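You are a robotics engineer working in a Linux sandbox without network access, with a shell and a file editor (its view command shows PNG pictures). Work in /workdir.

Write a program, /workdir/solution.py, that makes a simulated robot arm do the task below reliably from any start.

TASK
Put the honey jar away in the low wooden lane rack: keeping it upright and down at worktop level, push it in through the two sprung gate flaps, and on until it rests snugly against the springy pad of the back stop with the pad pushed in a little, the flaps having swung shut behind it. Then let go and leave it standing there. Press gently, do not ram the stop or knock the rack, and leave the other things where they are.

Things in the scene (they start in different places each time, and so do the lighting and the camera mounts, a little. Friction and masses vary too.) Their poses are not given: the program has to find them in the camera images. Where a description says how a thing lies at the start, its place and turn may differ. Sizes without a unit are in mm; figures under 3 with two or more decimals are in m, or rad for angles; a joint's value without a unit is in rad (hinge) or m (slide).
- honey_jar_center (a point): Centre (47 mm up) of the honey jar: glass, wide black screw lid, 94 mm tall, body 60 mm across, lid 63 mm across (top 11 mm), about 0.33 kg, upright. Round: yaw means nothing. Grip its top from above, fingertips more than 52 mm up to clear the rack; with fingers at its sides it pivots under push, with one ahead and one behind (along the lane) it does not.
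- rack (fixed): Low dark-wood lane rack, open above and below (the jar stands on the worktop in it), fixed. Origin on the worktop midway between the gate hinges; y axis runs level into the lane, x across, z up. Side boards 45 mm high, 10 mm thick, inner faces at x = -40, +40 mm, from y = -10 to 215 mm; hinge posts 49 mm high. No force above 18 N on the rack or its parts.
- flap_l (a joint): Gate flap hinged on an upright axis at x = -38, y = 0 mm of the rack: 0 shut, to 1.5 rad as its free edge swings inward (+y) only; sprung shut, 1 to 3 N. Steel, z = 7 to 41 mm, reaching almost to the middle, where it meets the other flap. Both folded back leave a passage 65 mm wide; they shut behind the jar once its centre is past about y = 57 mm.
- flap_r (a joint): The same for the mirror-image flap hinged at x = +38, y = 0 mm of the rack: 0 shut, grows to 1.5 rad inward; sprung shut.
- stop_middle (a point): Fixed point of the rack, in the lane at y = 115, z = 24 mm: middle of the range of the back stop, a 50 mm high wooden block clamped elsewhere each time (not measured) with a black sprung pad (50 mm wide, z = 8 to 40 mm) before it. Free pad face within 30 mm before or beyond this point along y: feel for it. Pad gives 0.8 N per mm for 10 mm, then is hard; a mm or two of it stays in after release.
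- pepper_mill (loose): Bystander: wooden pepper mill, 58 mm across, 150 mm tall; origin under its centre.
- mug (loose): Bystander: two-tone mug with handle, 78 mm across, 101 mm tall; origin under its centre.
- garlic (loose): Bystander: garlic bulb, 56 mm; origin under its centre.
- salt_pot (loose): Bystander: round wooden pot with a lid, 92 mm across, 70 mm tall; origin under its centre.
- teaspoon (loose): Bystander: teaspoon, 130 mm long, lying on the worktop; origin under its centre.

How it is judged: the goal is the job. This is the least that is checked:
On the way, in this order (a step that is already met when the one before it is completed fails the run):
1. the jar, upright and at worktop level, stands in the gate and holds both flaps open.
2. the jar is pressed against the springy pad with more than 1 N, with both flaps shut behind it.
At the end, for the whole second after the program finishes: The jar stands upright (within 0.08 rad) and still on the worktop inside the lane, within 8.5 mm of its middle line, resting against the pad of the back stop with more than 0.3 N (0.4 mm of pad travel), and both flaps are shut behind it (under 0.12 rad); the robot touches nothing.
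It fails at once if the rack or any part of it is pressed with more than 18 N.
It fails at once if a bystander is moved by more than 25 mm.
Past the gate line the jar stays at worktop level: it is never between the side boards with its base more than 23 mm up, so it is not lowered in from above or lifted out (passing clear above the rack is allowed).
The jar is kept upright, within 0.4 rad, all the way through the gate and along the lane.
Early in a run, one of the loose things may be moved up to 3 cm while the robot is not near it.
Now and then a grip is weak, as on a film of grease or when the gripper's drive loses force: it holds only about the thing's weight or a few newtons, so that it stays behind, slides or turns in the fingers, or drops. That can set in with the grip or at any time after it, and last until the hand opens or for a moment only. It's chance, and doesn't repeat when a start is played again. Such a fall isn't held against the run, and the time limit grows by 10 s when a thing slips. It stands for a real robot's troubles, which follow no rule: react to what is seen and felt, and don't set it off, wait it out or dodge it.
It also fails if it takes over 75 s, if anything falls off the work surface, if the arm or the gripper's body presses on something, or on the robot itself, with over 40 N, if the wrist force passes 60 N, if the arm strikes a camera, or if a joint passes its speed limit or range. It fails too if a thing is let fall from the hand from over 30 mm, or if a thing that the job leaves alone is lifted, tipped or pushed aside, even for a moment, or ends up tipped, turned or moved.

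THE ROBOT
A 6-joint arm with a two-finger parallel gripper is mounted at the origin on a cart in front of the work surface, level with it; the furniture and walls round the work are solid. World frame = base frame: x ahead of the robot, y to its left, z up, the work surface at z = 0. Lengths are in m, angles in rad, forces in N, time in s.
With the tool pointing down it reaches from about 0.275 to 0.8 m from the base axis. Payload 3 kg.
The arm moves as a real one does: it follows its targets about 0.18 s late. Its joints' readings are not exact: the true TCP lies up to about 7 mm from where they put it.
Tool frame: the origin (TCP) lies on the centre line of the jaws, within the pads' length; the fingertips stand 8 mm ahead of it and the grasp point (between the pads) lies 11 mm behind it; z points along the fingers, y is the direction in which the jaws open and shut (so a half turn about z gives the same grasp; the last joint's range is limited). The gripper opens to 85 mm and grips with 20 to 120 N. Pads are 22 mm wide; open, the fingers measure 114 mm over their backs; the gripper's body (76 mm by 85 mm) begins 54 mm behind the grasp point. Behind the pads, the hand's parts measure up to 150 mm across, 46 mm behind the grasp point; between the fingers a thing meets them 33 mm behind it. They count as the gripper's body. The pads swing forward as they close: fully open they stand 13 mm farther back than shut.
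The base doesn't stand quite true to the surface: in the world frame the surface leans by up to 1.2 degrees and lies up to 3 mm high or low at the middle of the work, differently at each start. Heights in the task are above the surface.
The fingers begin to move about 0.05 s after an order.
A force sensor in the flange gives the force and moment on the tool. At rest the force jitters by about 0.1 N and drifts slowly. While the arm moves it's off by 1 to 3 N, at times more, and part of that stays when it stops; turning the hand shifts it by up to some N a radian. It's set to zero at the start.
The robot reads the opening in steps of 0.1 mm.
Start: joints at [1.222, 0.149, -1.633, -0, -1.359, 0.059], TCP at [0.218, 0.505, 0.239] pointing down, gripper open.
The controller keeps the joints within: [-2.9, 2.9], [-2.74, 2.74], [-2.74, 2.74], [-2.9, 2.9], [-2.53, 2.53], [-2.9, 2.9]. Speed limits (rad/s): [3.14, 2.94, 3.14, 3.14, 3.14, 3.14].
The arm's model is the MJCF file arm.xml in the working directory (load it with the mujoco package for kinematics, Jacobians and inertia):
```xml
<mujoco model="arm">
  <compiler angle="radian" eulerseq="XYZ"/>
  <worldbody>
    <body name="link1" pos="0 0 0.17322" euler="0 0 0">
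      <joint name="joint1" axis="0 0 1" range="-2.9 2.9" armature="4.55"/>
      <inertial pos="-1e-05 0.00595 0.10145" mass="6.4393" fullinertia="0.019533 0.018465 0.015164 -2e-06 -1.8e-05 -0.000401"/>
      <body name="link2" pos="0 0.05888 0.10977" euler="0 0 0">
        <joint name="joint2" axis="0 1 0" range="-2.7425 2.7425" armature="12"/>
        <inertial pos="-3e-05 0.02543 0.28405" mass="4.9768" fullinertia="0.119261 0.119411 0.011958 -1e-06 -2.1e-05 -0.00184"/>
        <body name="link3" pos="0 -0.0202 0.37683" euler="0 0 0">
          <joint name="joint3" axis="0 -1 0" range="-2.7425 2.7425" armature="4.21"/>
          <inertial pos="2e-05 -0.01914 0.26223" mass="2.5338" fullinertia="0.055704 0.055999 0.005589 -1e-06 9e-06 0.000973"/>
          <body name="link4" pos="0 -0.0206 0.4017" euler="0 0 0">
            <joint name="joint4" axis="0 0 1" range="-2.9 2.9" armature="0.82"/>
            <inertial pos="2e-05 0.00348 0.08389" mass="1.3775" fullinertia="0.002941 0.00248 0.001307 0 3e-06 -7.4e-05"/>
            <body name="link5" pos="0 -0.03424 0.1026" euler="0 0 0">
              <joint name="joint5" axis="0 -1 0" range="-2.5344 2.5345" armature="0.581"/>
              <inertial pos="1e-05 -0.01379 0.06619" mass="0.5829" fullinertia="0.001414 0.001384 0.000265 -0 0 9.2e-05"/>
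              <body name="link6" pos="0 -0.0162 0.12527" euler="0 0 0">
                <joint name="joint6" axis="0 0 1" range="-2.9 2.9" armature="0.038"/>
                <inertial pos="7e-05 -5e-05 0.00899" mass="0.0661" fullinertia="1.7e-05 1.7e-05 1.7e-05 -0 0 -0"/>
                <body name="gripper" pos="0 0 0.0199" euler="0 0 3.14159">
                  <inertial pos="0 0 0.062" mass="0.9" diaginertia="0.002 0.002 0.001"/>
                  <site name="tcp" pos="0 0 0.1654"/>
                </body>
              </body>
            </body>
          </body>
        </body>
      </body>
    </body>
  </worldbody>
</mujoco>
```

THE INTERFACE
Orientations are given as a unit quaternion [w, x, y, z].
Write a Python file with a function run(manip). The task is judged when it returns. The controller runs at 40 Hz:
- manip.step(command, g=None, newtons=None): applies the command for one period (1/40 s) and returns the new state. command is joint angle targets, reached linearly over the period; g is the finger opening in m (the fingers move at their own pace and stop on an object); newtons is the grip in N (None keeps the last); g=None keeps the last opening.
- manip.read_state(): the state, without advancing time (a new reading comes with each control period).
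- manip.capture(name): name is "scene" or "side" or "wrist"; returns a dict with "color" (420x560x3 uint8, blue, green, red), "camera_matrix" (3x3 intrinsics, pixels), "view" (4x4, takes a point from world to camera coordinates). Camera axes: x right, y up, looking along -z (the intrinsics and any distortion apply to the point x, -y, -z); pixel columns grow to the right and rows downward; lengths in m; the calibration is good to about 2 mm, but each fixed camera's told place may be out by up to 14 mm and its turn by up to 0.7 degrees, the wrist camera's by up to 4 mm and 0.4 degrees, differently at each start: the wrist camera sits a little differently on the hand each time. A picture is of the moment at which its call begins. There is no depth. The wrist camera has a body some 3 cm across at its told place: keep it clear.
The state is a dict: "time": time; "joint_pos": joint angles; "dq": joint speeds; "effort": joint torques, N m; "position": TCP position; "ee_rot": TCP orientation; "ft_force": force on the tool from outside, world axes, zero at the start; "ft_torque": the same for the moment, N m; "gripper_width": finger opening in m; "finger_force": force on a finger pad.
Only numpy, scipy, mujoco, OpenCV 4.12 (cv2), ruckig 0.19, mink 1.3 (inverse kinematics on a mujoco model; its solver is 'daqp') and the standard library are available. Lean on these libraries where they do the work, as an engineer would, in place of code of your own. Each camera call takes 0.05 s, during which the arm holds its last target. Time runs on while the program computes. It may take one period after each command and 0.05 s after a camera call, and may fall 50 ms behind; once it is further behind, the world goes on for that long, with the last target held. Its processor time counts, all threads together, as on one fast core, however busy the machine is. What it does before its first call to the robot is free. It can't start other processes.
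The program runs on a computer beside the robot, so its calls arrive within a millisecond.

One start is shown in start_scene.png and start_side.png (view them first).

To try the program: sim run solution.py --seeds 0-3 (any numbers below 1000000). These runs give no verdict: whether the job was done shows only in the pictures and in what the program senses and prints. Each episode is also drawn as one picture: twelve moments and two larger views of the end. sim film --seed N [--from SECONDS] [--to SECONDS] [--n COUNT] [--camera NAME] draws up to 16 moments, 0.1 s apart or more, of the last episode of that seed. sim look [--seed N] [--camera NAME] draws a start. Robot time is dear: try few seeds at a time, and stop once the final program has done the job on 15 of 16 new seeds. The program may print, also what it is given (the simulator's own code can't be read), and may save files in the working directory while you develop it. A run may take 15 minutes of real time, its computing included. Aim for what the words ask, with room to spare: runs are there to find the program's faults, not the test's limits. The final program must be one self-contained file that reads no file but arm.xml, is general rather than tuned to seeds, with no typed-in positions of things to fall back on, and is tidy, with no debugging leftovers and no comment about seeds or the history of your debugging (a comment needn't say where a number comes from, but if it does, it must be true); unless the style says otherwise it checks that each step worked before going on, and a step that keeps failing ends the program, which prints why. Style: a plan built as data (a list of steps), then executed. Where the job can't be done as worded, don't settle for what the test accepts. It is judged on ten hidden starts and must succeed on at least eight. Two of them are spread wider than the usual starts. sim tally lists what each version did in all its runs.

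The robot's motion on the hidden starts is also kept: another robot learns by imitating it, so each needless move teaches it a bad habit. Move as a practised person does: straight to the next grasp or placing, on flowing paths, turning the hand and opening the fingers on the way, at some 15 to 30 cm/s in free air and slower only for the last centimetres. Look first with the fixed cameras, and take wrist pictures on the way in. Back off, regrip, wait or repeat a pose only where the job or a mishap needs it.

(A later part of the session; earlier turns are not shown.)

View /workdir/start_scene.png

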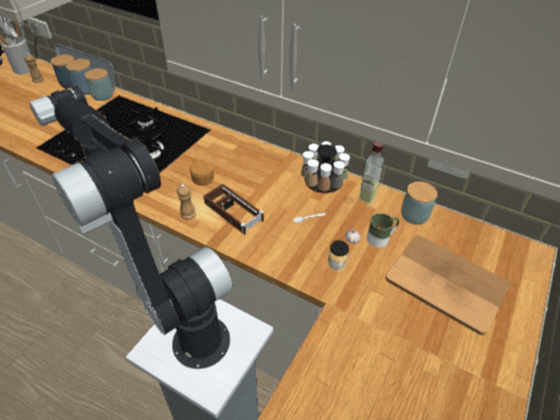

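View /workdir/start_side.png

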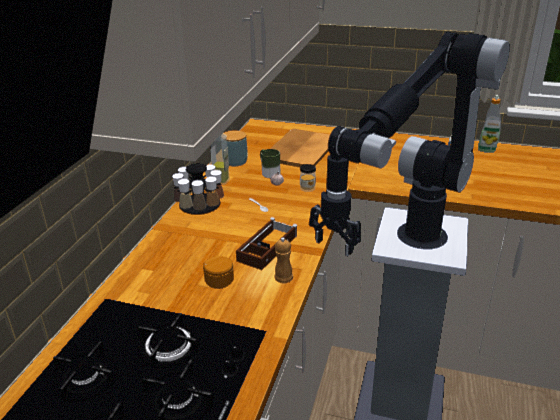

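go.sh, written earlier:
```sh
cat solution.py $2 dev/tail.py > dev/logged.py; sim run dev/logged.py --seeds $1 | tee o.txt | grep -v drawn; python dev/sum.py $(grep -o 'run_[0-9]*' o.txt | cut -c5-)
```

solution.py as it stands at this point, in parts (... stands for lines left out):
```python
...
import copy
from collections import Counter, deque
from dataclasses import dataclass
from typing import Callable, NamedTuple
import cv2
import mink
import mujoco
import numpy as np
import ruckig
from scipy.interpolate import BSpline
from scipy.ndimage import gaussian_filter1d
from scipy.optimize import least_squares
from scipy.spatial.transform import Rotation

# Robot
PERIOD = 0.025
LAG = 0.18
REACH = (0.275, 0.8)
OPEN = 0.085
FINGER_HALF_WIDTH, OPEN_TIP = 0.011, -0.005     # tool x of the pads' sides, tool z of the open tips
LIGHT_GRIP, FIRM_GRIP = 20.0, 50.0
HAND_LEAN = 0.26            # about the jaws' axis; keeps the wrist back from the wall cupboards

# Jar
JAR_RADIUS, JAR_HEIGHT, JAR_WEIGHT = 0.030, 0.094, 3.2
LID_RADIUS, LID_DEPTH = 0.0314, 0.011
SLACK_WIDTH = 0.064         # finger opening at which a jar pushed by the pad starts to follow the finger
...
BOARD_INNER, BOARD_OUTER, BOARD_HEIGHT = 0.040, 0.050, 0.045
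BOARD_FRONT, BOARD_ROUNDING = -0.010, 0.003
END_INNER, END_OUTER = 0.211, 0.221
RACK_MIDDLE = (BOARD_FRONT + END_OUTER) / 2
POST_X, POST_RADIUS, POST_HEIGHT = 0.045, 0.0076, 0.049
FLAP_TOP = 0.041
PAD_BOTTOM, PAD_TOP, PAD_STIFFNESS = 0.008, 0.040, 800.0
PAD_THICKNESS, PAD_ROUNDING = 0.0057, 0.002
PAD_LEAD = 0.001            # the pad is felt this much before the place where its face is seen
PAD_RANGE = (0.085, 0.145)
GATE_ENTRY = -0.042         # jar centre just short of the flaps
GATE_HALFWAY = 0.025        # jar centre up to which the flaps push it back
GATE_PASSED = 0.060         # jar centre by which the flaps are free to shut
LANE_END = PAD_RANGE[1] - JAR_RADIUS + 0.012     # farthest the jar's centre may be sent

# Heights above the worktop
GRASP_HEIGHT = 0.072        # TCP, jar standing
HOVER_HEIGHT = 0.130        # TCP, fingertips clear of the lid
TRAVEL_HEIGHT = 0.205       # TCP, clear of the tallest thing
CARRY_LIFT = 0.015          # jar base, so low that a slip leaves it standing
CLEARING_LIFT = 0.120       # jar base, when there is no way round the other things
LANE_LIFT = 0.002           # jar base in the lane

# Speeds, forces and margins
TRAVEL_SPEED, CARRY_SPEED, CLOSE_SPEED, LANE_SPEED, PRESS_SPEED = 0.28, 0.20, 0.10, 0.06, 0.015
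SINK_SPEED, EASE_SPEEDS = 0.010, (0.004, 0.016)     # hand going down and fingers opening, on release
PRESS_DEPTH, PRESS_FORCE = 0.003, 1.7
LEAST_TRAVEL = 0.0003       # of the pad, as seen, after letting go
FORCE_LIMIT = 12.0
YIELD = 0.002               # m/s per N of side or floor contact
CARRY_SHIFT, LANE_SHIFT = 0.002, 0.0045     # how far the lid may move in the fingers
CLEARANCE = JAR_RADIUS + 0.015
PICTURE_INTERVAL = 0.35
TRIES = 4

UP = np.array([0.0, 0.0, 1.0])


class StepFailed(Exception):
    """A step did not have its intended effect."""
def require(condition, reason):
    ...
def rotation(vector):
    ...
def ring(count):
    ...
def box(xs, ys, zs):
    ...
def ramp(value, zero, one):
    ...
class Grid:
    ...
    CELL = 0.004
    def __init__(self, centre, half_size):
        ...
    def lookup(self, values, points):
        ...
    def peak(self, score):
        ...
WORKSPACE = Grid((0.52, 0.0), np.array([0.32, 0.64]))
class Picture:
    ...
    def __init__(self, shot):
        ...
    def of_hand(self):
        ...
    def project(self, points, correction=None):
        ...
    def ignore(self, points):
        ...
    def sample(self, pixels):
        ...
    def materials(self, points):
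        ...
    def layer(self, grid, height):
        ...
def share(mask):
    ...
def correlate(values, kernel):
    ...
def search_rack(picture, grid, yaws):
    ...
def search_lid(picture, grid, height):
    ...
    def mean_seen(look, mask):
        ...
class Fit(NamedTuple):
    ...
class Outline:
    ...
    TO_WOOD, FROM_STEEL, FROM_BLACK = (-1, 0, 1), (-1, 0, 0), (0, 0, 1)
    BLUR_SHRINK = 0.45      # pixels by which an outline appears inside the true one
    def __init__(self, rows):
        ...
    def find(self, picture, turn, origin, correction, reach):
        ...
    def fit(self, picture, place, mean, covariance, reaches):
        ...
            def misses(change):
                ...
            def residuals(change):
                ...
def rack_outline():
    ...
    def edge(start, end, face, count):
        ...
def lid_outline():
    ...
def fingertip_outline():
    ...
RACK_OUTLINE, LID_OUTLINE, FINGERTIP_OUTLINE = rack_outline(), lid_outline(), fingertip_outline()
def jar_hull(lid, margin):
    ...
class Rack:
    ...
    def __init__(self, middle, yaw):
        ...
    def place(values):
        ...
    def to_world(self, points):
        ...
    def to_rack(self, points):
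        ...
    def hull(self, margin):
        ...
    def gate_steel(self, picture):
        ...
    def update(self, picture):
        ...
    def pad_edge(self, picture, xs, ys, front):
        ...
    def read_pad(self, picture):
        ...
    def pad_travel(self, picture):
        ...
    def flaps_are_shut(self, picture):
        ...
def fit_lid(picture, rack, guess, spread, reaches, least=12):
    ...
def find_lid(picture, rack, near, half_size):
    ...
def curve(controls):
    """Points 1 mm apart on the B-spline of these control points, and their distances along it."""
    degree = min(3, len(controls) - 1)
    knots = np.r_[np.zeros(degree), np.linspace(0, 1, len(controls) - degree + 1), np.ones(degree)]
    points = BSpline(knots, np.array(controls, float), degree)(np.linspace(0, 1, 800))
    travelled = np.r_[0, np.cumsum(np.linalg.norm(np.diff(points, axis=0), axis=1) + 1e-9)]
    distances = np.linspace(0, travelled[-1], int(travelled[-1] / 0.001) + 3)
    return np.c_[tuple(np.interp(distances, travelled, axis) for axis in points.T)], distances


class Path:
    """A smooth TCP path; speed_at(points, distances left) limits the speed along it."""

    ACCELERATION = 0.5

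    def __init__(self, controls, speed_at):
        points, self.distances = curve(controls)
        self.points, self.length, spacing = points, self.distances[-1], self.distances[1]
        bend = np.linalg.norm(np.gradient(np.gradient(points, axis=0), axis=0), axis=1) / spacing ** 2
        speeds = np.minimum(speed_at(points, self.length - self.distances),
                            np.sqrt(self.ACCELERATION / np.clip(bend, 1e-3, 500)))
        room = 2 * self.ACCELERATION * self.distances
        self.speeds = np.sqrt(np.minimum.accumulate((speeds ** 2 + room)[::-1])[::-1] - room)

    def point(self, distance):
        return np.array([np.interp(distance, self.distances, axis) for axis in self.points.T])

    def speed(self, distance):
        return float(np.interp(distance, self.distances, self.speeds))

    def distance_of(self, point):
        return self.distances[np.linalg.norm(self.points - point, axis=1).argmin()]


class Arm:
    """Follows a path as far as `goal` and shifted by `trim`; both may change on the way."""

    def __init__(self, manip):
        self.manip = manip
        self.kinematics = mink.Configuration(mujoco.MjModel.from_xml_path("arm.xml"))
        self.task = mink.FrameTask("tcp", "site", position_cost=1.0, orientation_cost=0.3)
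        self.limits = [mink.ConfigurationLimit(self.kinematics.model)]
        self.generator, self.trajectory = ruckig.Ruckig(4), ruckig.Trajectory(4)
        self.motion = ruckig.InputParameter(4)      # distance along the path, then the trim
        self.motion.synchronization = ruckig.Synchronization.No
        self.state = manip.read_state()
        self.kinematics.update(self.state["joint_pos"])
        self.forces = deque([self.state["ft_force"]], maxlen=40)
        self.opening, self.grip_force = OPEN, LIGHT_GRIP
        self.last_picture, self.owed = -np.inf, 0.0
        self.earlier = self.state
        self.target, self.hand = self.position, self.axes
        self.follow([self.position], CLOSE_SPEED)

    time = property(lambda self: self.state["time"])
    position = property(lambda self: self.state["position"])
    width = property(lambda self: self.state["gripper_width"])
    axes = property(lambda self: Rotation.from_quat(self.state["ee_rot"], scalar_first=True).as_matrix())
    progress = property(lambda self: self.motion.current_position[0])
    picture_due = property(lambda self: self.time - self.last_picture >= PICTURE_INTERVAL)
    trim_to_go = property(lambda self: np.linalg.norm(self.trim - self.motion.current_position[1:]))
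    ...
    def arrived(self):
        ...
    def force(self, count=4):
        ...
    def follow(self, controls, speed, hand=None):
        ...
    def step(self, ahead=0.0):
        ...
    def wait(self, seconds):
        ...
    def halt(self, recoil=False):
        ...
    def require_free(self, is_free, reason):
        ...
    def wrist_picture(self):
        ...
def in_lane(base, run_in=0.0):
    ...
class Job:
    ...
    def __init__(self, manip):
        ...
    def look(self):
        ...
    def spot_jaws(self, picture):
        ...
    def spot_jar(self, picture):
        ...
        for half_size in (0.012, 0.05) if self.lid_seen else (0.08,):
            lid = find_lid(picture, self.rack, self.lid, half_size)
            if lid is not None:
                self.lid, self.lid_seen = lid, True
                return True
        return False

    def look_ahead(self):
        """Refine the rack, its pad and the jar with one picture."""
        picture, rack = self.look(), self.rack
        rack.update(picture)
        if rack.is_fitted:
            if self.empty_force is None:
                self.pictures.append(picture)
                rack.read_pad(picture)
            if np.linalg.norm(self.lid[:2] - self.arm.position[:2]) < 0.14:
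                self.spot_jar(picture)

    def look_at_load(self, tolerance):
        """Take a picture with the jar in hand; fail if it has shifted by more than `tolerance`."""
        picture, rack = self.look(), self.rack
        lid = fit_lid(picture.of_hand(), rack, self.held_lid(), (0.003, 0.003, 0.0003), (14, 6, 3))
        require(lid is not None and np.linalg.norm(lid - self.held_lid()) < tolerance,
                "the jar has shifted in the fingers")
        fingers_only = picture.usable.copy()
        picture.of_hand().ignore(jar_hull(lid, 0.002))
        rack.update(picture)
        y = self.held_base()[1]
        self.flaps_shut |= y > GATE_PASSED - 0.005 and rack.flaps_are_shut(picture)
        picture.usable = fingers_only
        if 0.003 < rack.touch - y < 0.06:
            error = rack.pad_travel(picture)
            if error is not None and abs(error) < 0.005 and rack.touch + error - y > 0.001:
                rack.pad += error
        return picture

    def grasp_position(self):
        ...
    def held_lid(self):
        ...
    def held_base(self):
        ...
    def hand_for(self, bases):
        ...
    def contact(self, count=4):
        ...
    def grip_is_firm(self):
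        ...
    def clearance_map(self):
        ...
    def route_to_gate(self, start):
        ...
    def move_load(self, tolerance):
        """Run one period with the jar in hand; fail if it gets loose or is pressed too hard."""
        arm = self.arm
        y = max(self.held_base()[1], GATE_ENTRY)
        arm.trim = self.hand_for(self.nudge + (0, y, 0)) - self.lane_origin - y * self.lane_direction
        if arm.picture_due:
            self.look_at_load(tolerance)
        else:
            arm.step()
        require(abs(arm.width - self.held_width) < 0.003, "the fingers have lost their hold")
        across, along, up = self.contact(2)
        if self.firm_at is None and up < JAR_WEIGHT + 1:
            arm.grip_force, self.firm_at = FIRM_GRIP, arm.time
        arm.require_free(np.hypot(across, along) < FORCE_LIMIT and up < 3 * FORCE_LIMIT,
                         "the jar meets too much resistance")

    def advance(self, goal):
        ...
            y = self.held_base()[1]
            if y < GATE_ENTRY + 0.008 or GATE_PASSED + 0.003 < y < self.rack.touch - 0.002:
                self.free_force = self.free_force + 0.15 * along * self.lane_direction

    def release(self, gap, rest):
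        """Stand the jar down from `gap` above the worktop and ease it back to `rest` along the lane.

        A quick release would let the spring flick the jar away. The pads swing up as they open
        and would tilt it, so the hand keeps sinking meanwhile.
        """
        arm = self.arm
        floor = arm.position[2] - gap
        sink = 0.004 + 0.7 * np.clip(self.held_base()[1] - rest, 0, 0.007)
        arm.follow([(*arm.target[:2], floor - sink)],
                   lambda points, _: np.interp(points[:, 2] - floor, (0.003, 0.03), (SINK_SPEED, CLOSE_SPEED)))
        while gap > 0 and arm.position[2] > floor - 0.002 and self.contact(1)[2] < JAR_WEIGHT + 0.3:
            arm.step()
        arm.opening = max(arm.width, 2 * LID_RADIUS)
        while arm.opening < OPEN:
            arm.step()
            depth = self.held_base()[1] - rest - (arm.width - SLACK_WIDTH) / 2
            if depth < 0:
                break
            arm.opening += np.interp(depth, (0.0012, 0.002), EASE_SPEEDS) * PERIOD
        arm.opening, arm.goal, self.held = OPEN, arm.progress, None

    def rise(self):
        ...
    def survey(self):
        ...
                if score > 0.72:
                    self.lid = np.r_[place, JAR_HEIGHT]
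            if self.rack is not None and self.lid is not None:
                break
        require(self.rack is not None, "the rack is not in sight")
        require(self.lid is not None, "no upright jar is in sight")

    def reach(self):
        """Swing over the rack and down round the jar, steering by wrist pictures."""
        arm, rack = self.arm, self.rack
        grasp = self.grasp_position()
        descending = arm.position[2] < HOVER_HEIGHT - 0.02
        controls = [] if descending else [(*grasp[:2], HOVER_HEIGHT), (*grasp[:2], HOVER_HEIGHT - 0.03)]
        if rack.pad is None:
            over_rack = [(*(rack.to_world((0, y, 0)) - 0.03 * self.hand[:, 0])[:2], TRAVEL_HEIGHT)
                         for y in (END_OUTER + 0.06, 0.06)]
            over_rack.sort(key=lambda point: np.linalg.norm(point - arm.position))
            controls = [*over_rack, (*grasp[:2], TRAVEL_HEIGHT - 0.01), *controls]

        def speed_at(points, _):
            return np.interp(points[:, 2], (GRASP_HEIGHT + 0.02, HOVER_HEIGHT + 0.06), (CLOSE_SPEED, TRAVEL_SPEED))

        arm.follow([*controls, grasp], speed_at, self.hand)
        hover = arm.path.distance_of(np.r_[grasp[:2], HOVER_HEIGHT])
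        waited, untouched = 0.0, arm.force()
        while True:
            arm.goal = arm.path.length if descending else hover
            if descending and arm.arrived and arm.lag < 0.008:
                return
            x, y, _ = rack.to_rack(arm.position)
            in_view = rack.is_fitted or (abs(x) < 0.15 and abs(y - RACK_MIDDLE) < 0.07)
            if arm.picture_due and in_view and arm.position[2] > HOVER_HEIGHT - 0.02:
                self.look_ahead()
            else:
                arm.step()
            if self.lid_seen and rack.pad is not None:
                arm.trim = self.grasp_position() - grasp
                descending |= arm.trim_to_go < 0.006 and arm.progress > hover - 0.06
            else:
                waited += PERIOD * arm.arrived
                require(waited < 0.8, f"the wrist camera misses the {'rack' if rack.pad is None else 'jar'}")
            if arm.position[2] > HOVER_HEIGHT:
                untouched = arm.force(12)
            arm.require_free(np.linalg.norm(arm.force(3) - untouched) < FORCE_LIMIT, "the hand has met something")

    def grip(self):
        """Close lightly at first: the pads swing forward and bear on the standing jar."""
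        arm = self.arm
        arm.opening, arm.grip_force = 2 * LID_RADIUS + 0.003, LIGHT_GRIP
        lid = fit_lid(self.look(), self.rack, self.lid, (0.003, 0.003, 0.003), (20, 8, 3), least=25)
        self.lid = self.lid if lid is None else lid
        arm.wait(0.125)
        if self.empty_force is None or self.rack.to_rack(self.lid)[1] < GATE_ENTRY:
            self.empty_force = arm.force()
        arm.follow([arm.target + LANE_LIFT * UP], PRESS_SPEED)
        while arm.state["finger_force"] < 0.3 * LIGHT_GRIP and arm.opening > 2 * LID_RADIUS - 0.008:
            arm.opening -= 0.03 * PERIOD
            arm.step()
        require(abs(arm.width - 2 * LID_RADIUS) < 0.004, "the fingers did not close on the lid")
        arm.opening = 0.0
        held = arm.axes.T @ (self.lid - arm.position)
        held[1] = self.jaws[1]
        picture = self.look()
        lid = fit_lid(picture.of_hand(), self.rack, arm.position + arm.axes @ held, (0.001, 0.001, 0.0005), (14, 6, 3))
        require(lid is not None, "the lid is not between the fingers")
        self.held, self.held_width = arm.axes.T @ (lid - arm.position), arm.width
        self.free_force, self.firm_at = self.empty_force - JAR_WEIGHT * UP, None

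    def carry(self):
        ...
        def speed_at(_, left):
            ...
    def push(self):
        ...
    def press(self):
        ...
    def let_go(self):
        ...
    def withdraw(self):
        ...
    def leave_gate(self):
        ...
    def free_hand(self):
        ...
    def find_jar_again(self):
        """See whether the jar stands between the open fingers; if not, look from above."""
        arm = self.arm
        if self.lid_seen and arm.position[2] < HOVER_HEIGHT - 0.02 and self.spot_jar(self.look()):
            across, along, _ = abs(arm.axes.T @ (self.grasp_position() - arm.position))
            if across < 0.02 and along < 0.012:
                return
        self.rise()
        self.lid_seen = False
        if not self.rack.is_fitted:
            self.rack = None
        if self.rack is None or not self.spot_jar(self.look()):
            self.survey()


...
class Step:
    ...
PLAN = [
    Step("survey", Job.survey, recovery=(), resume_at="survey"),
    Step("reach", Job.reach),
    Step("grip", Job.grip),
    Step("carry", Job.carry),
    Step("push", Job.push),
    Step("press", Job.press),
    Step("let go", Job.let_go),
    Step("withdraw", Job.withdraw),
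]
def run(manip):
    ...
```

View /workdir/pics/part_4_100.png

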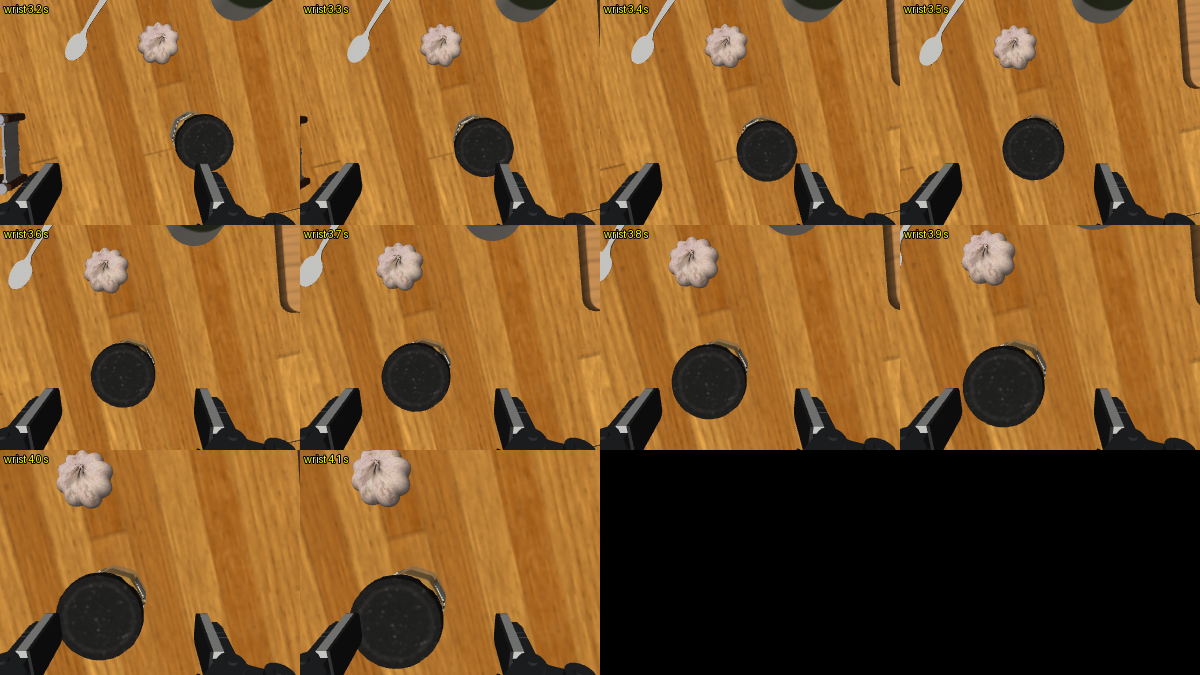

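```bash
cd /workdir && cp solution.py dev/v2.py && python - <<'E'
s=open('solution.py').read()
def rep(a,b):
    global s
    assert s.count(a)==1,(s.count(a),a)
    s=s.replace(a,b)
rep("HOVER_HEIGHT = 0.130 ","HOVER_HEIGHT = 0.118 ")
rep("PICTURE_INTERVAL = 0.35\n","PICTURE_INTERVAL, DESCENT_PICTURE_INTERVAL = 0.35, 0.14\n")
rep("LIGHT_GRIP, FIRM_GRIP = 20.0, 50.0","LIGHT_GRIP, SET_DOWN_GRIP, FIRM_GRIP = 20.0, 26.0, 50.0")
rep("    picture_due = property(lambda self: self.time - self.last_picture >= PICTURE_INTERVAL)\n",
    "    picture_age = property(lambda self: self.time - self.last_picture)\n")
rep("        if arm.picture_due:\n","        if arm.picture_age >= PICTURE_INTERVAL:\n")
a=s.index("    def look_ahead(self):");b=s.index("    def look_at_load(")
s=s[:a]+'''    def look_ahead(self):
        """Refine the rack, its pad and the jar with one picture; returns whether the jar was seen."""
        picture, rack = self.look(), self.rack
        if not self.pictures or np.linalg.norm(picture.eye - self.pictures[-1].eye) > 0.04 or rack.pad is None:
            rack.update(picture)
            if not rack.is_fitted:
                return False
            if self.empty_force is None:
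                self.pictures.append(picture)
                rack.read_pad(picture)
        return np.linalg.norm(self.lid[:2] - self.arm.position[:2]) < 0.14 and self.spot_jar(picture)

    def is_above_lid(self):
        return self.arm.position[2] > self.lid[2] + 0.012

'''+s[b:]
a=s.index("    def reach(self):");b=s.index("    def grip(self):")
s=s[:a]+'''    def reach(self):
        """Swing over the rack and down round the jar, steering by wrist pictures.

        The hand sinks past the lid only while the latest picture shows the jar between the fingers.
        """
        arm, rack = self.arm, self.rack
        grasp = self.grasp_position()
        jar_in_sight = not self.is_above_lid()
        controls = [] if jar_in_sight else [(*grasp[:2], HOVER_HEIGHT + rise) for rise in (0.012, -0.018)]
        if rack.pad is None:
            over_rack = [(*(rack.to_world((0, y, 0)) - 0.03 * self.hand[:, 0])[:2], TRAVEL_HEIGHT)
                         for y in (END_OUTER + 0.06, 0.06)]
            over_rack.sort(key=lambda point: np.linalg.norm(point - arm.position))
            controls = [*over_rack, (*grasp[:2], TRAVEL_HEIGHT - 0.01), *controls]

        def speed_at(points, _):
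            return np.interp(points[:, 2], (HOVER_HEIGHT, TRAVEL_HEIGHT - 0.015), (CLOSE_SPEED, TRAVEL_SPEED))

        arm.follow([*controls, grasp], speed_at, self.hand)
        hover = arm.path.distance_of(np.r_[grasp[:2], HOVER_HEIGHT])
        waited, untouched = 0.0, arm.force()
        while True:
            located = jar_in_sight and rack.pad is not None
            if located:
                arm.trim = self.grasp_position() - grasp
            else:
                waited = waited + PERIOD if arm.arrived else 0.0
                require(waited < 0.5, f"the wrist camera misses the {'rack' if rack.pad is None else 'jar'}")
            descending = located and arm.trim_to_go < 0.006
            arm.goal = arm.path.length if descending else hover
            if descending and arm.arrived and arm.lag < 0.008:
                return
            x, y, _ = rack.to_rack(arm.position)
            in_view = rack.is_fitted or (abs(x) < 0.15 and abs(y - RACK_MIDDLE) < 0.07)
            interval = DESCENT_PICTURE_INTERVAL if arm.progress > hover - 0.06 else PICTURE_INTERVAL
            if arm.picture_age >= interval and in_view and self.is_above_lid():
                jar_in_sight = self.look_ahead()
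            else:
                arm.step()
            if arm.position[2] > HOVER_HEIGHT + 0.01:
                untouched = arm.force(12)
            arm.require_free(np.linalg.norm(arm.force(3) - untouched) < FORCE_LIMIT, "the hand has met something")

'''+s[b:]
rep("if self.lid_seen and arm.position[2] < HOVER_HEIGHT - 0.02 and self.spot_jar","if self.lid_seen and not self.is_above_lid() and self.spot_jar")
rep('''        A quick release would let the spring flick the jar away. The pads swing up as they open
        and would tilt it, so the hand keeps sinking meanwhile.
        """
        arm = self.arm
''','''        A lighter grip softens the landing. A quick release would let the spring flick the jar away.
        The pads swing up as they open and would tilt it, so the hand keeps sinking meanwhile.
        """
        arm = self.arm
        arm.grip_force = SET_DOWN_GRIP
''')
open('solution.py','w').write(s)
E
python -m pyflakes solution.py; sh dev/go.sh 100,103; for i in $(grep -o 'run_[0-9]*' o.txt | cut -c5-|head -1); do python dev/show.py $i 3.0 5 2 | cut -c1-170; done
```

```text
seed 100: ran (13.78 s, 0.08 s of it while the program computed)
  peaks (forces smoothed over 0.04 s; joint_speed as a share of its limit): {'wrist_N': 11.36, 'joint_speed': 0.4}
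  printed:
    The jar is put away, 0.0 mm off the middle line, with the pad in by 0.72 mm.
    data/run_27338.pkl survey@0.00 reach@0.13 grip@4.63 carry@5.08 push@6.86 press@9.66 let go@10.16 withdraw@11.56
seed 103: ran (13.89 s, 0.09 s of it while the program computed)
  peaks (forces smoothed over 0.04 s; joint_speed as a share of its limit): {'wrist_N': 32.5, 'joint_speed': 0.33}
  printed:
    The jar is put away, 0.8 mm off the middle line, with the pad in by 0.79 mm.
    data/run_60497.pkl survey@0.00 reach@0.14 grip@4.57 carry@5.02 push@6.82 press@9.44 let go@9.89 withdraw@11.67
2 run
27338 gate |x|max 1.1 z 1.8..3.7 Fside 1.2 Falong 5.3 Fup 1.5 | press 2.4 touchdown -0.5 minTCP 65 pad 144 lean [-4. 15.  2.  1. -2.  7.]
60497 gate |x|max 0.4 z 1.2..4.1 Fside 1.5 Falong 5.0 Fup 1.6 | press 2.6 touchdown -0.4 minTCP 67 pad 136 lean [-1. -3.  1.  3. -4.  2.]
3.01 reach   [488.7 -48.7 198.7] w85.0 ff0 err [ 5.7 47.8  4.9] [-3.3  1.7  0.3]
3.06 reach   [487.6 -62.6 198.2] w85.0 ff0 err [ 5.5 47.7  5.9] [-2.7  0.3 -0.4]
3.11 reach   [486.2 -76.6 197.8] w85.0 ff0 err [ 5.1 47.5  7.5] [-1.8  1.8  0.8]
3.16 reach   [484.5 -90.5 197.0] w85.0 ff0 err [ 4.7 52.9 10.2] [-2.8  2.1  1.8]
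3.26 reach   [ 480.2 -118.3  191.7] w85.0 ff0 err [ 1.7 41.9  9.6] [-2.3  2.0 -0.2]
3.31 reach   [ 478.7 -130.6  189.1] w85.0 ff0 err [ 1.9 37.8 10.9] [-2.7  3.3 -1.2]
3.36 reach   [ 477.7 -142.5  186.6] w85.0 ff0 err [ 3.3 32.2 12.4] [-2.5  3.5 -0.6]
3.41 reach   [ 476.7 -153.4  183.6] w85.0 ff0 err [ 5.1 26.9 13.6] [-2.6  2.1  0.6]
3.51 reach   [ 473.9 -170.9  177.3] w85.0 ff0 err [ 7.2 17.8 15.8] [-2.4  1.7 -0.6]
3.56 reach   [ 473.2 -177.8  175.3] w85.0 ff0 err [ 8.0 14.9 19.4] [-2.1  1.5  0.2]
3.61 reach   [ 472.0 -183.4  172.8] w85.0 ff0 err [ 7.5 14.0 28.7] [-3.1  1.9  1.9]
3.71 reach   [ 468.9 -192.2  162.2] w85.0 ff0 err [ 4.0  6.3 31.4] [-3.5  1.5  1.1]
3.76 reach   [ 467.6 -195.1  154.5] w85.0 ff0 err [ 1.5  2.1 31.2] [-3.1  1.9 -0.1]
3.86 reach   [ 466.8 -197.8  137.6] w85.0 ff0 err [-3.8 -6.3 22.9] [-3.3  2.4 -0.3]
3.91 reach   [ 467.0 -198.0  130.0] w85.0 ff0 err [ -5.7 -10.0  17.4] [-3.6  2.7 -0.4]
3.96 reach   [ 467.5 -197.7  123.8] w85.0 ff0 err [ -7.1 -14.2  11.7] [-3.4  1.7 -0.4]
4.06 reach   [ 470.6 -192.1  115.9] w85.0 ff0 err [ -4.3 -11.3   4.4] [-2.6  1.6 -1.0]
4.11 reach   [ 472.2 -188.4  114.0] w85.0 ff0 err [-2.7 -8.2  4.8] [-3.1  2.3 -0.4]
4.21 reach   [ 474.3 -183.4  111.7] w85.0 ff0 err [-0.5 -3.4 11.8] [-3.0  2.2  0.4]
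4.26 reach   [ 475.0 -182.1  109.7] w85.0 ff0 err [ 0.3 -2.2 14.8] [-3.4  1.5  0.4]
4.31 reach   [ 475.4 -181.2  106.6] w85.0 ff0 err [ 0.7 -1.3 19.2] [-2.8  2.0  1.0]
4.41 reach   [ 475.3 -180.3   97.1] w85.0 ff0 err [ 0.7 -0.2 17.0] [-3.1  1.6 -0.2]
4.46 reach   [ 474.9 -180.0   92.0] w85.0 ff0 err [ 0.3  0.1 16.7] [-2.8  2.5 -0.3]
4.51 reach   [ 474.7 -179.9   86.9] w85.0 ff0 err [ 0.0  0.2 15.7] [-2.0  2.2 -0.6]
4.56 reach   [ 474.6 -180.0   81.9] w85.0 ff0 err [-0.1  0.1 12.9] [-2.6  1.0 -0.8]
4.61 reach   [ 474.6 -180.0   77.2] w85.0 ff0 err [-0.1  0.0  8.7] [-2.9  1.9 -1.1]
4.66 grip    [ 474.4 -180.0   73.2] w85.0 ff0 err [-0.3  0.1  4.8] [-3.0  1.8 -1.1]
4.76 grip    [ 474.0 -180.0   69.0] w76.1 ff0 err [-0.6  0.1  0.6] [-3.1  2.1 -0.2]
4.81 grip    [ 474.2 -180.0   68.5] w69.3 ff0 err [-0.5  0.1  0.0] [-3.3  1.9  0.1]
4.86 grip    [ 474.4 -180.1   68.5] w65.9 ff0 err [-0.2 -0.0  0.0] [-3.1  2.1  0.4]
4.91 grip    [ 474.6 -180.2   68.5] w65.2 ff0 err [-0.0 -0.1 -0.5] [-3.5  2.0  0.0]
4.96 grip    [ 474.7 -180.2   68.6] w63.7 ff0 err [ 0.0 -0.1 -1.2] [-3.4  2.0 -0.3]
pic 3.16 [ 494.9   53.2   -2.9 -237.5   -1.5   10.2   -1.3    2.8   -2.6    8.7] lid [ 457.8 -193.7   92.6] held None [140.8]
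pic 3.43 [ 494.9   53.2   -2.9 -237.5   -1.5   10.2   -1.3    2.8   -2.6    8.7] lid [ 457.1 -196.2   87.2] held None [140.8]
pic 3.61 [ 494.9   53.2   -2.9 -237.5   -1.5   10.2   -1.3    2.8   -2.6    8.7] lid [ 467.3 -178.0   87.9] held None [140.8]
pic 3.78 [ 494.9   53.2   -2.9 -237.5   -1.5   10.2   -1.3    2.8   -2.6    8.7] lid [ 467.5 -177.9   88.8] held None [140.8]
pic 3.96 [ 494.9   53.2   -2.9 -237.5   -1.5   10.2   -1.3    2.8   -2.6    8.7] lid [ 467.5 -177.4   89.8] held None [140.8]
pic 4.13 [ 494.9   53.2   -2.9 -237.5   -1.5   10.2   -1.3    2.8   -2.6    8.7] lid [ 467.3 -177.2   89.8] held None [140.8]
pic 4.31 [ 494.9   53.2   -2.9 -237.5   -1.5   10.2   -1.3    2.8   -2.6    8.7] lid [ 467.3 -177.4   90.0] held None [140.8]
pic 4.66 [ 494.9   53.2   -2.9 -237.5   -1.5   10.2   -1.3    2.8   -2.6    8.7] lid [ 467.1 -177.3   90.0] held None [140.8]
```

```bash
cd /workdir && python dev/show.py 60497 9.85 10.85 1 | cut -c1-150; python dev/show.py 27338 10.1 11.0 1 | cut -c1-150
```

```text
9.87 press   [448.1  -6.5  69.5] w61.6 ff56 [  0.2 108.2   2.0] c [-0.4 -2.9 -0.4] n [0.0 0.0]
9.89 press   [448.0  -6.4  69.5] w61.6 ff56 [  0.2 108.2   2.0] c [-0.2 -3.0 -0.6] n [0.0 0.0]
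9.92 let go  [448.0  -6.4  69.5] w61.6 ff56 [  0.2 108.3   2.0] c [-0.4 -3.0 -0.6] n [0.0 0.0]
9.94 let go  [448.0  -6.4  69.5] w61.6 ff56 [  0.2 108.3   2.0] c [-0.2 -2.9 -0.6] n [0.0 0.0]
9.97 let go  [448.0  -6.4  69.5] w61.6 ff56 [  0.2 108.3   2.0] c [-0.3 -3.0 -0.9] n [0.0 0.0]
9.99 let go  [448.0  -6.4  69.5] w61.6 ff56 [  0.2 108.3   2.0] c [-0.5 -3.1 -0.5] n [0.0 0.0]
10.02 let go  [448.0  -6.4  69.5] w61.6 ff56 [  0.2 108.3   2.0] c [-0.3 -3.0 -0.6] n [0.0 0.0]
10.04 let go  [448.0  -6.4  69.5] w61.6 ff56 [  0.2 108.3   2.0] c [-0.2 -2.9 -0.7] n [0.0 0.0]
10.07 let go  [448.0  -6.4  69.5] w61.6 ff56 [  0.2 108.3   2.0] c [-0.4 -3.1 -0.7] n [0.0 0.0]
10.09 let go  [448.0  -6.4  69.5] w61.6 ff56 [  0.2 108.3   2.0] c [-0.3 -3.1 -0.6] n [0.0 0.0]
10.12 let go  [448.0  -6.4  69.5] w61.6 ff56 [  0.2 108.3   2.0] c [-0.5 -3.3 -0.6] n [0.0 0.0]
10.14 let go  [448.1  -6.4  69.5] w61.6 ff56 [  0.2 108.3   2.0] c [-0.3 -2.9 -0.7] n [0.0 0.0]
10.17 let go  [448.1  -6.4  69.5] w61.6 ff56 [  0.2 108.3   2.0] c [-0.3 -3.1 -0.7] n [0.0 0.0]
10.19 let go  [448.0  -6.4  69.5] w61.6 ff56 [  0.2 108.3   2.0] c [-0.4 -3.1 -0.7] n [0.0 0.0]
10.22 let go  [448.1  -6.4  69.5] w61.6 ff56 [  0.2 108.3   2.0] c [-0.5 -3.0 -0.7] n [0.0 0.0]
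10.24 let go  [448.1  -6.4  69.5] w61.6 ff56 [  0.2 108.3   2.0] c [-0.7 -3.1 -0.6] n [0.0 0.0]
10.27 let go  [448.2  -6.4  69.4] w61.6 ff56 [  0.3 108.3   2.0] c [-0.4 -3.3  0.3] n [0.0 0.0]
10.29 let go  [448.4  -6.4  69.4] w61.6 ff56 [  0.4 108.2   1.9] c [-0.8 -2.8  1.5] n [0.0 0.0]
10.32 let go  [448.6  -6.5  69.3] w61.6 ff56 [  0.6 108.2   1.9] c [-0.7 -2.9  2.1] n [0.0 0.0]
10.34 let go  [448.7  -6.5  69.3] w61.6 ff56 [  0.7 108.2   1.8] c [-0.8 -2.8  2.3] n [0.0 0.0]
10.37 let go  [448.8  -6.5  69.2] w61.6 ff56 [  0.8 108.2   1.8] c [-0.9 -2.5  2.0] n [0.0 0.0]
10.39 let go  [448.9  -6.5  69.2] w61.6 ff56 [  0.9 108.1   1.7] c [-1.0 -2.5  2.1] n [0.0 0.0]
10.42 let go  [448.9  -6.5  69.0] w61.6 ff56 [  0.9 108.1   1.6] c [-0.8 -2.5  2.1] n [0.0 0.0]
10.44 let go  [448.9  -6.5  68.7] w61.6 ff56 [  1.0 108.1   1.4] c [-1.1 -2.8  2.0] n [0.0 0.0]
10.47 let go  [448.9  -6.5  68.3] w61.6 ff56 [  1.0 108.1   1.1] c [-1.2 -2.8  2.1] n [0.0 0.0]
10.49 let go  [448.9  -6.5  67.9] w61.6 ff56 [  1.0 108.1   0.7] c [-0.8 -2.6  2.2] n [0.0 0.0]
10.52 let go  [448.8  -6.5  67.4] w61.6 ff56 [  1.0 108.1   0.3] c [-0.0 -2.7  2.2] n [0.0 0.0]
10.54 let go  [449.0  -6.5  67.1] w61.6 ff58 [  0.9 108.1  -0.1] c [-0.6 -2.6  2.0] n [0.0 0.0]
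10.57 let go  [449.2  -6.6  67.0] w61.6 ff59 [  1.1 108.1  -0.4] c [-4.7 -1.6 21.1] n [0.0 0.0]
10.59 let go  [449.4  -6.6  67.0] w61.6 ff60 [  1.2 108.0  -0.5] c [-9.6 -0.6 41.6] n [0.0 0.0]
10.62 let go  [449.5  -6.6  66.7] w62.6 ff18 [  1.4 108.0  -0.6] c [-10.9  -0.8  47.1] n [0.0 0.0]
10.64 let go  [449.5  -6.6  66.5] w63.1 ff4 [  1.5 108.0  -0.8] c [-5.2 -1.2 22.6] n [0.0 0.0]
10.67 let go  [449.5  -6.6  66.1] w63.5 ff1 [  1.6 108.0  -1.1] c [-1.4 -1.7 11.1] n [0.0 0.0]
10.69 let go  [449.5  -6.6  65.8] w63.9 ff1 [  1.5 108.0  -1.4] c [-0.9 -1.3  4.4] n [0.0 0.0]
10.72 let go  [449.4  -6.6  65.4] w64.3 ff1 [  1.5 108.0  -1.7] c [-0.4 -1.2  4.6] n [0.0 0.0]
10.74 let go  [449.4  -6.6  65.1] w64.7 ff0 [  1.5 108.0  -2.1] c [-0.2 -1.1  4.3] n [0.0 0.0]
10.77 let go  [449.2  -6.6  64.6] w65.1 ff0 [  1.4 108.0  -2.5] c [-0.0 -0.6  4.7] n [0.0 0.0]
10.79 let go  [449.0  -6.6  64.1] w65.5 ff0 [  1.3 108.0  -2.9] c [-0.0 -1.0  4.4] n [0.0 0.0]
10.82 let go  [448.7  -6.6  63.6] w65.9 ff0 [  1.1 108.0  -3.4] c [-0.6 -0.9  4.3] n [0.0 0.0]
10.84 let go  [448.5  -6.6  63.1] w66.3 ff0 [  0.8 108.0  -4.0] c [-0.3 -0.9  4.0] n [0.0 0.0]
10.11 press   [528.8 161.4  70.3] w61.7 ff56 [ -0.0 115.1   1.8] c [-0.1 -2.3  1.5] n [0.0 0.0]
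10.13 press   [528.8 161.4  70.3] w61.7 ff56 [ -0.0 115.3   1.8] c [-0.1 -2.8  1.5] n [0.0 0.0]
10.16 press   [528.8 161.5  70.3] w61.7 ff56 [ -0.0 115.4   1.9] c [-0.1 -2.7  1.4] n [0.0 0.0]
10.18 let go  [528.8 161.5  70.3] w61.7 ff56 [ -0.0 115.4   1.9] c [-0.1 -2.6  1.3] n [0.0 0.0]
10.21 let go  [528.8 161.4  70.3] w61.7 ff56 [ -0.0 115.4   1.8] c [-0.2 -2.5  1.2] n [0.0 0.0]
10.23 let go  [528.8 161.4  70.3] w61.7 ff56 [ -0.1 115.4   1.9] c [-0.0 -2.4  1.1] n [0.0 0.0]
10.26 let go  [528.8 161.5  70.3] w61.7 ff56 [ -0.0 115.4   1.9] c [-0.2 -2.6  1.2] n [0.0 0.0]
10.28 let go  [528.8 161.5  70.3] w61.7 ff56 [ -0.0 115.4   1.9] c [-0.1 -2.9  1.0] n [0.0 0.0]
10.31 let go  [528.8 161.5  70.3] w61.7 ff56 [ -0.0 115.4   1.9] c [ 0.0 -2.4  1.1] n [0.0 0.0]
10.33 let go  [528.8 161.5  70.3] w61.7 ff56 [ -0.0 115.4   1.9] c [-0.2 -2.7  1.2] n [0.0 0.0]
10.36 let go  [528.8 161.5  70.3] w61.7 ff56 [ -0.0 115.4   1.9] c [-0.3 -2.7  1.0] n [0.0 0.0]
10.38 let go  [528.8 161.5  70.3] w61.7 ff56 [ -0.0 115.4   1.9] c [-0.2 -2.4  1.1] n [0.0 0.0]
10.41 let go  [528.8 161.4  70.2] w61.7 ff56 [ -0.0 115.4   1.8] c [-0.1 -2.7  2.0] n [0.0 0.0]
10.43 let go  [528.7 161.4  69.9] w61.7 ff56 [ -0.1 115.3   1.7] c [ 0.1 -2.3  1.6] n [0.0 0.0]
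10.46 let go  [528.6 161.3  69.7] w61.7 ff56 [ -0.1 115.3   1.5] c [ 0.3 -2.5  2.0] n [0.0 0.0]
10.48 let go  [528.5 161.3  69.4] w61.7 ff56 [ -0.2 115.2   1.2] c [ 0.0 -2.5  1.6] n [0.0 0.0]
10.51 let go  [528.4 161.3  69.1] w61.7 ff56 [ -0.3 115.2   0.9] c [ 0.4 -2.9  1.6] n [0.0 0.0]
10.53 let go  [528.3 161.2  68.8] w61.7 ff56 [ -0.3 115.1   0.7] c [ 0.6 -2.5  1.7] n [0.0 0.0]
10.56 let go  [528.2 161.2  68.6] w61.7 ff56 [ -0.4 115.1   0.4] c [ 0.6 -2.0  1.9] n [0.0 0.0]
10.58 let go  [528.1 161.1  68.3] w61.7 ff56 [ -0.5 115.0   0.1] c [ 0.6 -2.1  1.6] n [0.0 0.0]
10.61 let go  [528.1 161.1  68.1] w61.7 ff56 [ -0.6 115.0  -0.1] c [ 0.4 -1.9  1.6] n [0.0 0.0]
10.63 let go  [528.2 161.1  67.9] w61.7 ff56 [ -0.6 114.9  -0.4] c [ 0.1 -1.7  1.7] n [0.0 0.0]
10.66 let go  [528.5 161.1  67.9] w61.7 ff57 [ -0.4 114.9  -0.5] c [-1.3 -2.8  6.1] n [0.0 0.0]
10.68 let go  [528.8 161.2  67.9] w61.7 ff57 [ -0.2 115.0  -0.5] c [-3.0 -3.2 11.2] n [0.0 0.0]
10.71 let go  [529.0 161.2  67.7] w62.6 ff17 [  0.1 115.1  -0.6] c [-3.4 -3.0 11.4] n [0.0 0.0]
10.73 let go  [529.2 161.4  67.6] w63.1 ff4 [  0.2 115.3  -0.7] c [-1.7 -3.0  3.0] n [0.0 0.0]
10.76 let go  [529.4 161.5  67.4] w63.5 ff1 [  0.4 115.4  -0.9] c [-1.8 -2.9  4.9] n [0.0 0.0]
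10.78 let go  [529.6 161.7  67.2] w63.9 ff2 [  0.5 115.6  -1.0] c [ 0.2 -2.5  5.3] n [0.0 0.0]
10.81 let go  [529.7 161.8  67.1] w64.3 ff2 [  0.6 115.8  -1.2] c [-0.1 -3.6  5.6] n [0.0 0.0]
10.83 let go  [529.8 161.9  66.9] w64.7 ff2 [  0.8 115.9  -1.4] c [-0.4 -3.6  6.0] n [0.0 0.0]
10.86 let go  [529.9 162.0  66.7] w65.1 ff1 [  0.9 116.1  -1.6] c [-0.1 -3.5  6.3] n [0.0 0.0]
10.88 let go  [530.0 162.1  66.5] w65.5 ff1 [  0.9 116.2  -1.8] c [-0.5 -2.3  5.4] n [0.0 0.0]
10.91 let go  [530.2 162.3  66.3] w65.9 ff1 [  1.0 116.3  -2.0] c [-0.5 -1.6  5.3] n [0.0 0.0]
10.93 let go  [530.3 162.4  66.1] w66.3 ff1 [  1.1 116.5  -2.1] c [-0.6 -1.7  5.3] n [0.0 0.0]
10.96 let go  [530.4 162.4  65.9] w66.7 ff1 [  1.2 116.6  -2.3] c [-0.6 -1.8  5.1] n [0.0 0.0]
10.98 let go  [530.5 162.5  65.7] w67.1 ff1 [  1.3 116.7  -2.5] c [-0.7 -1.3  4.9] n [0.0 0.0]
```

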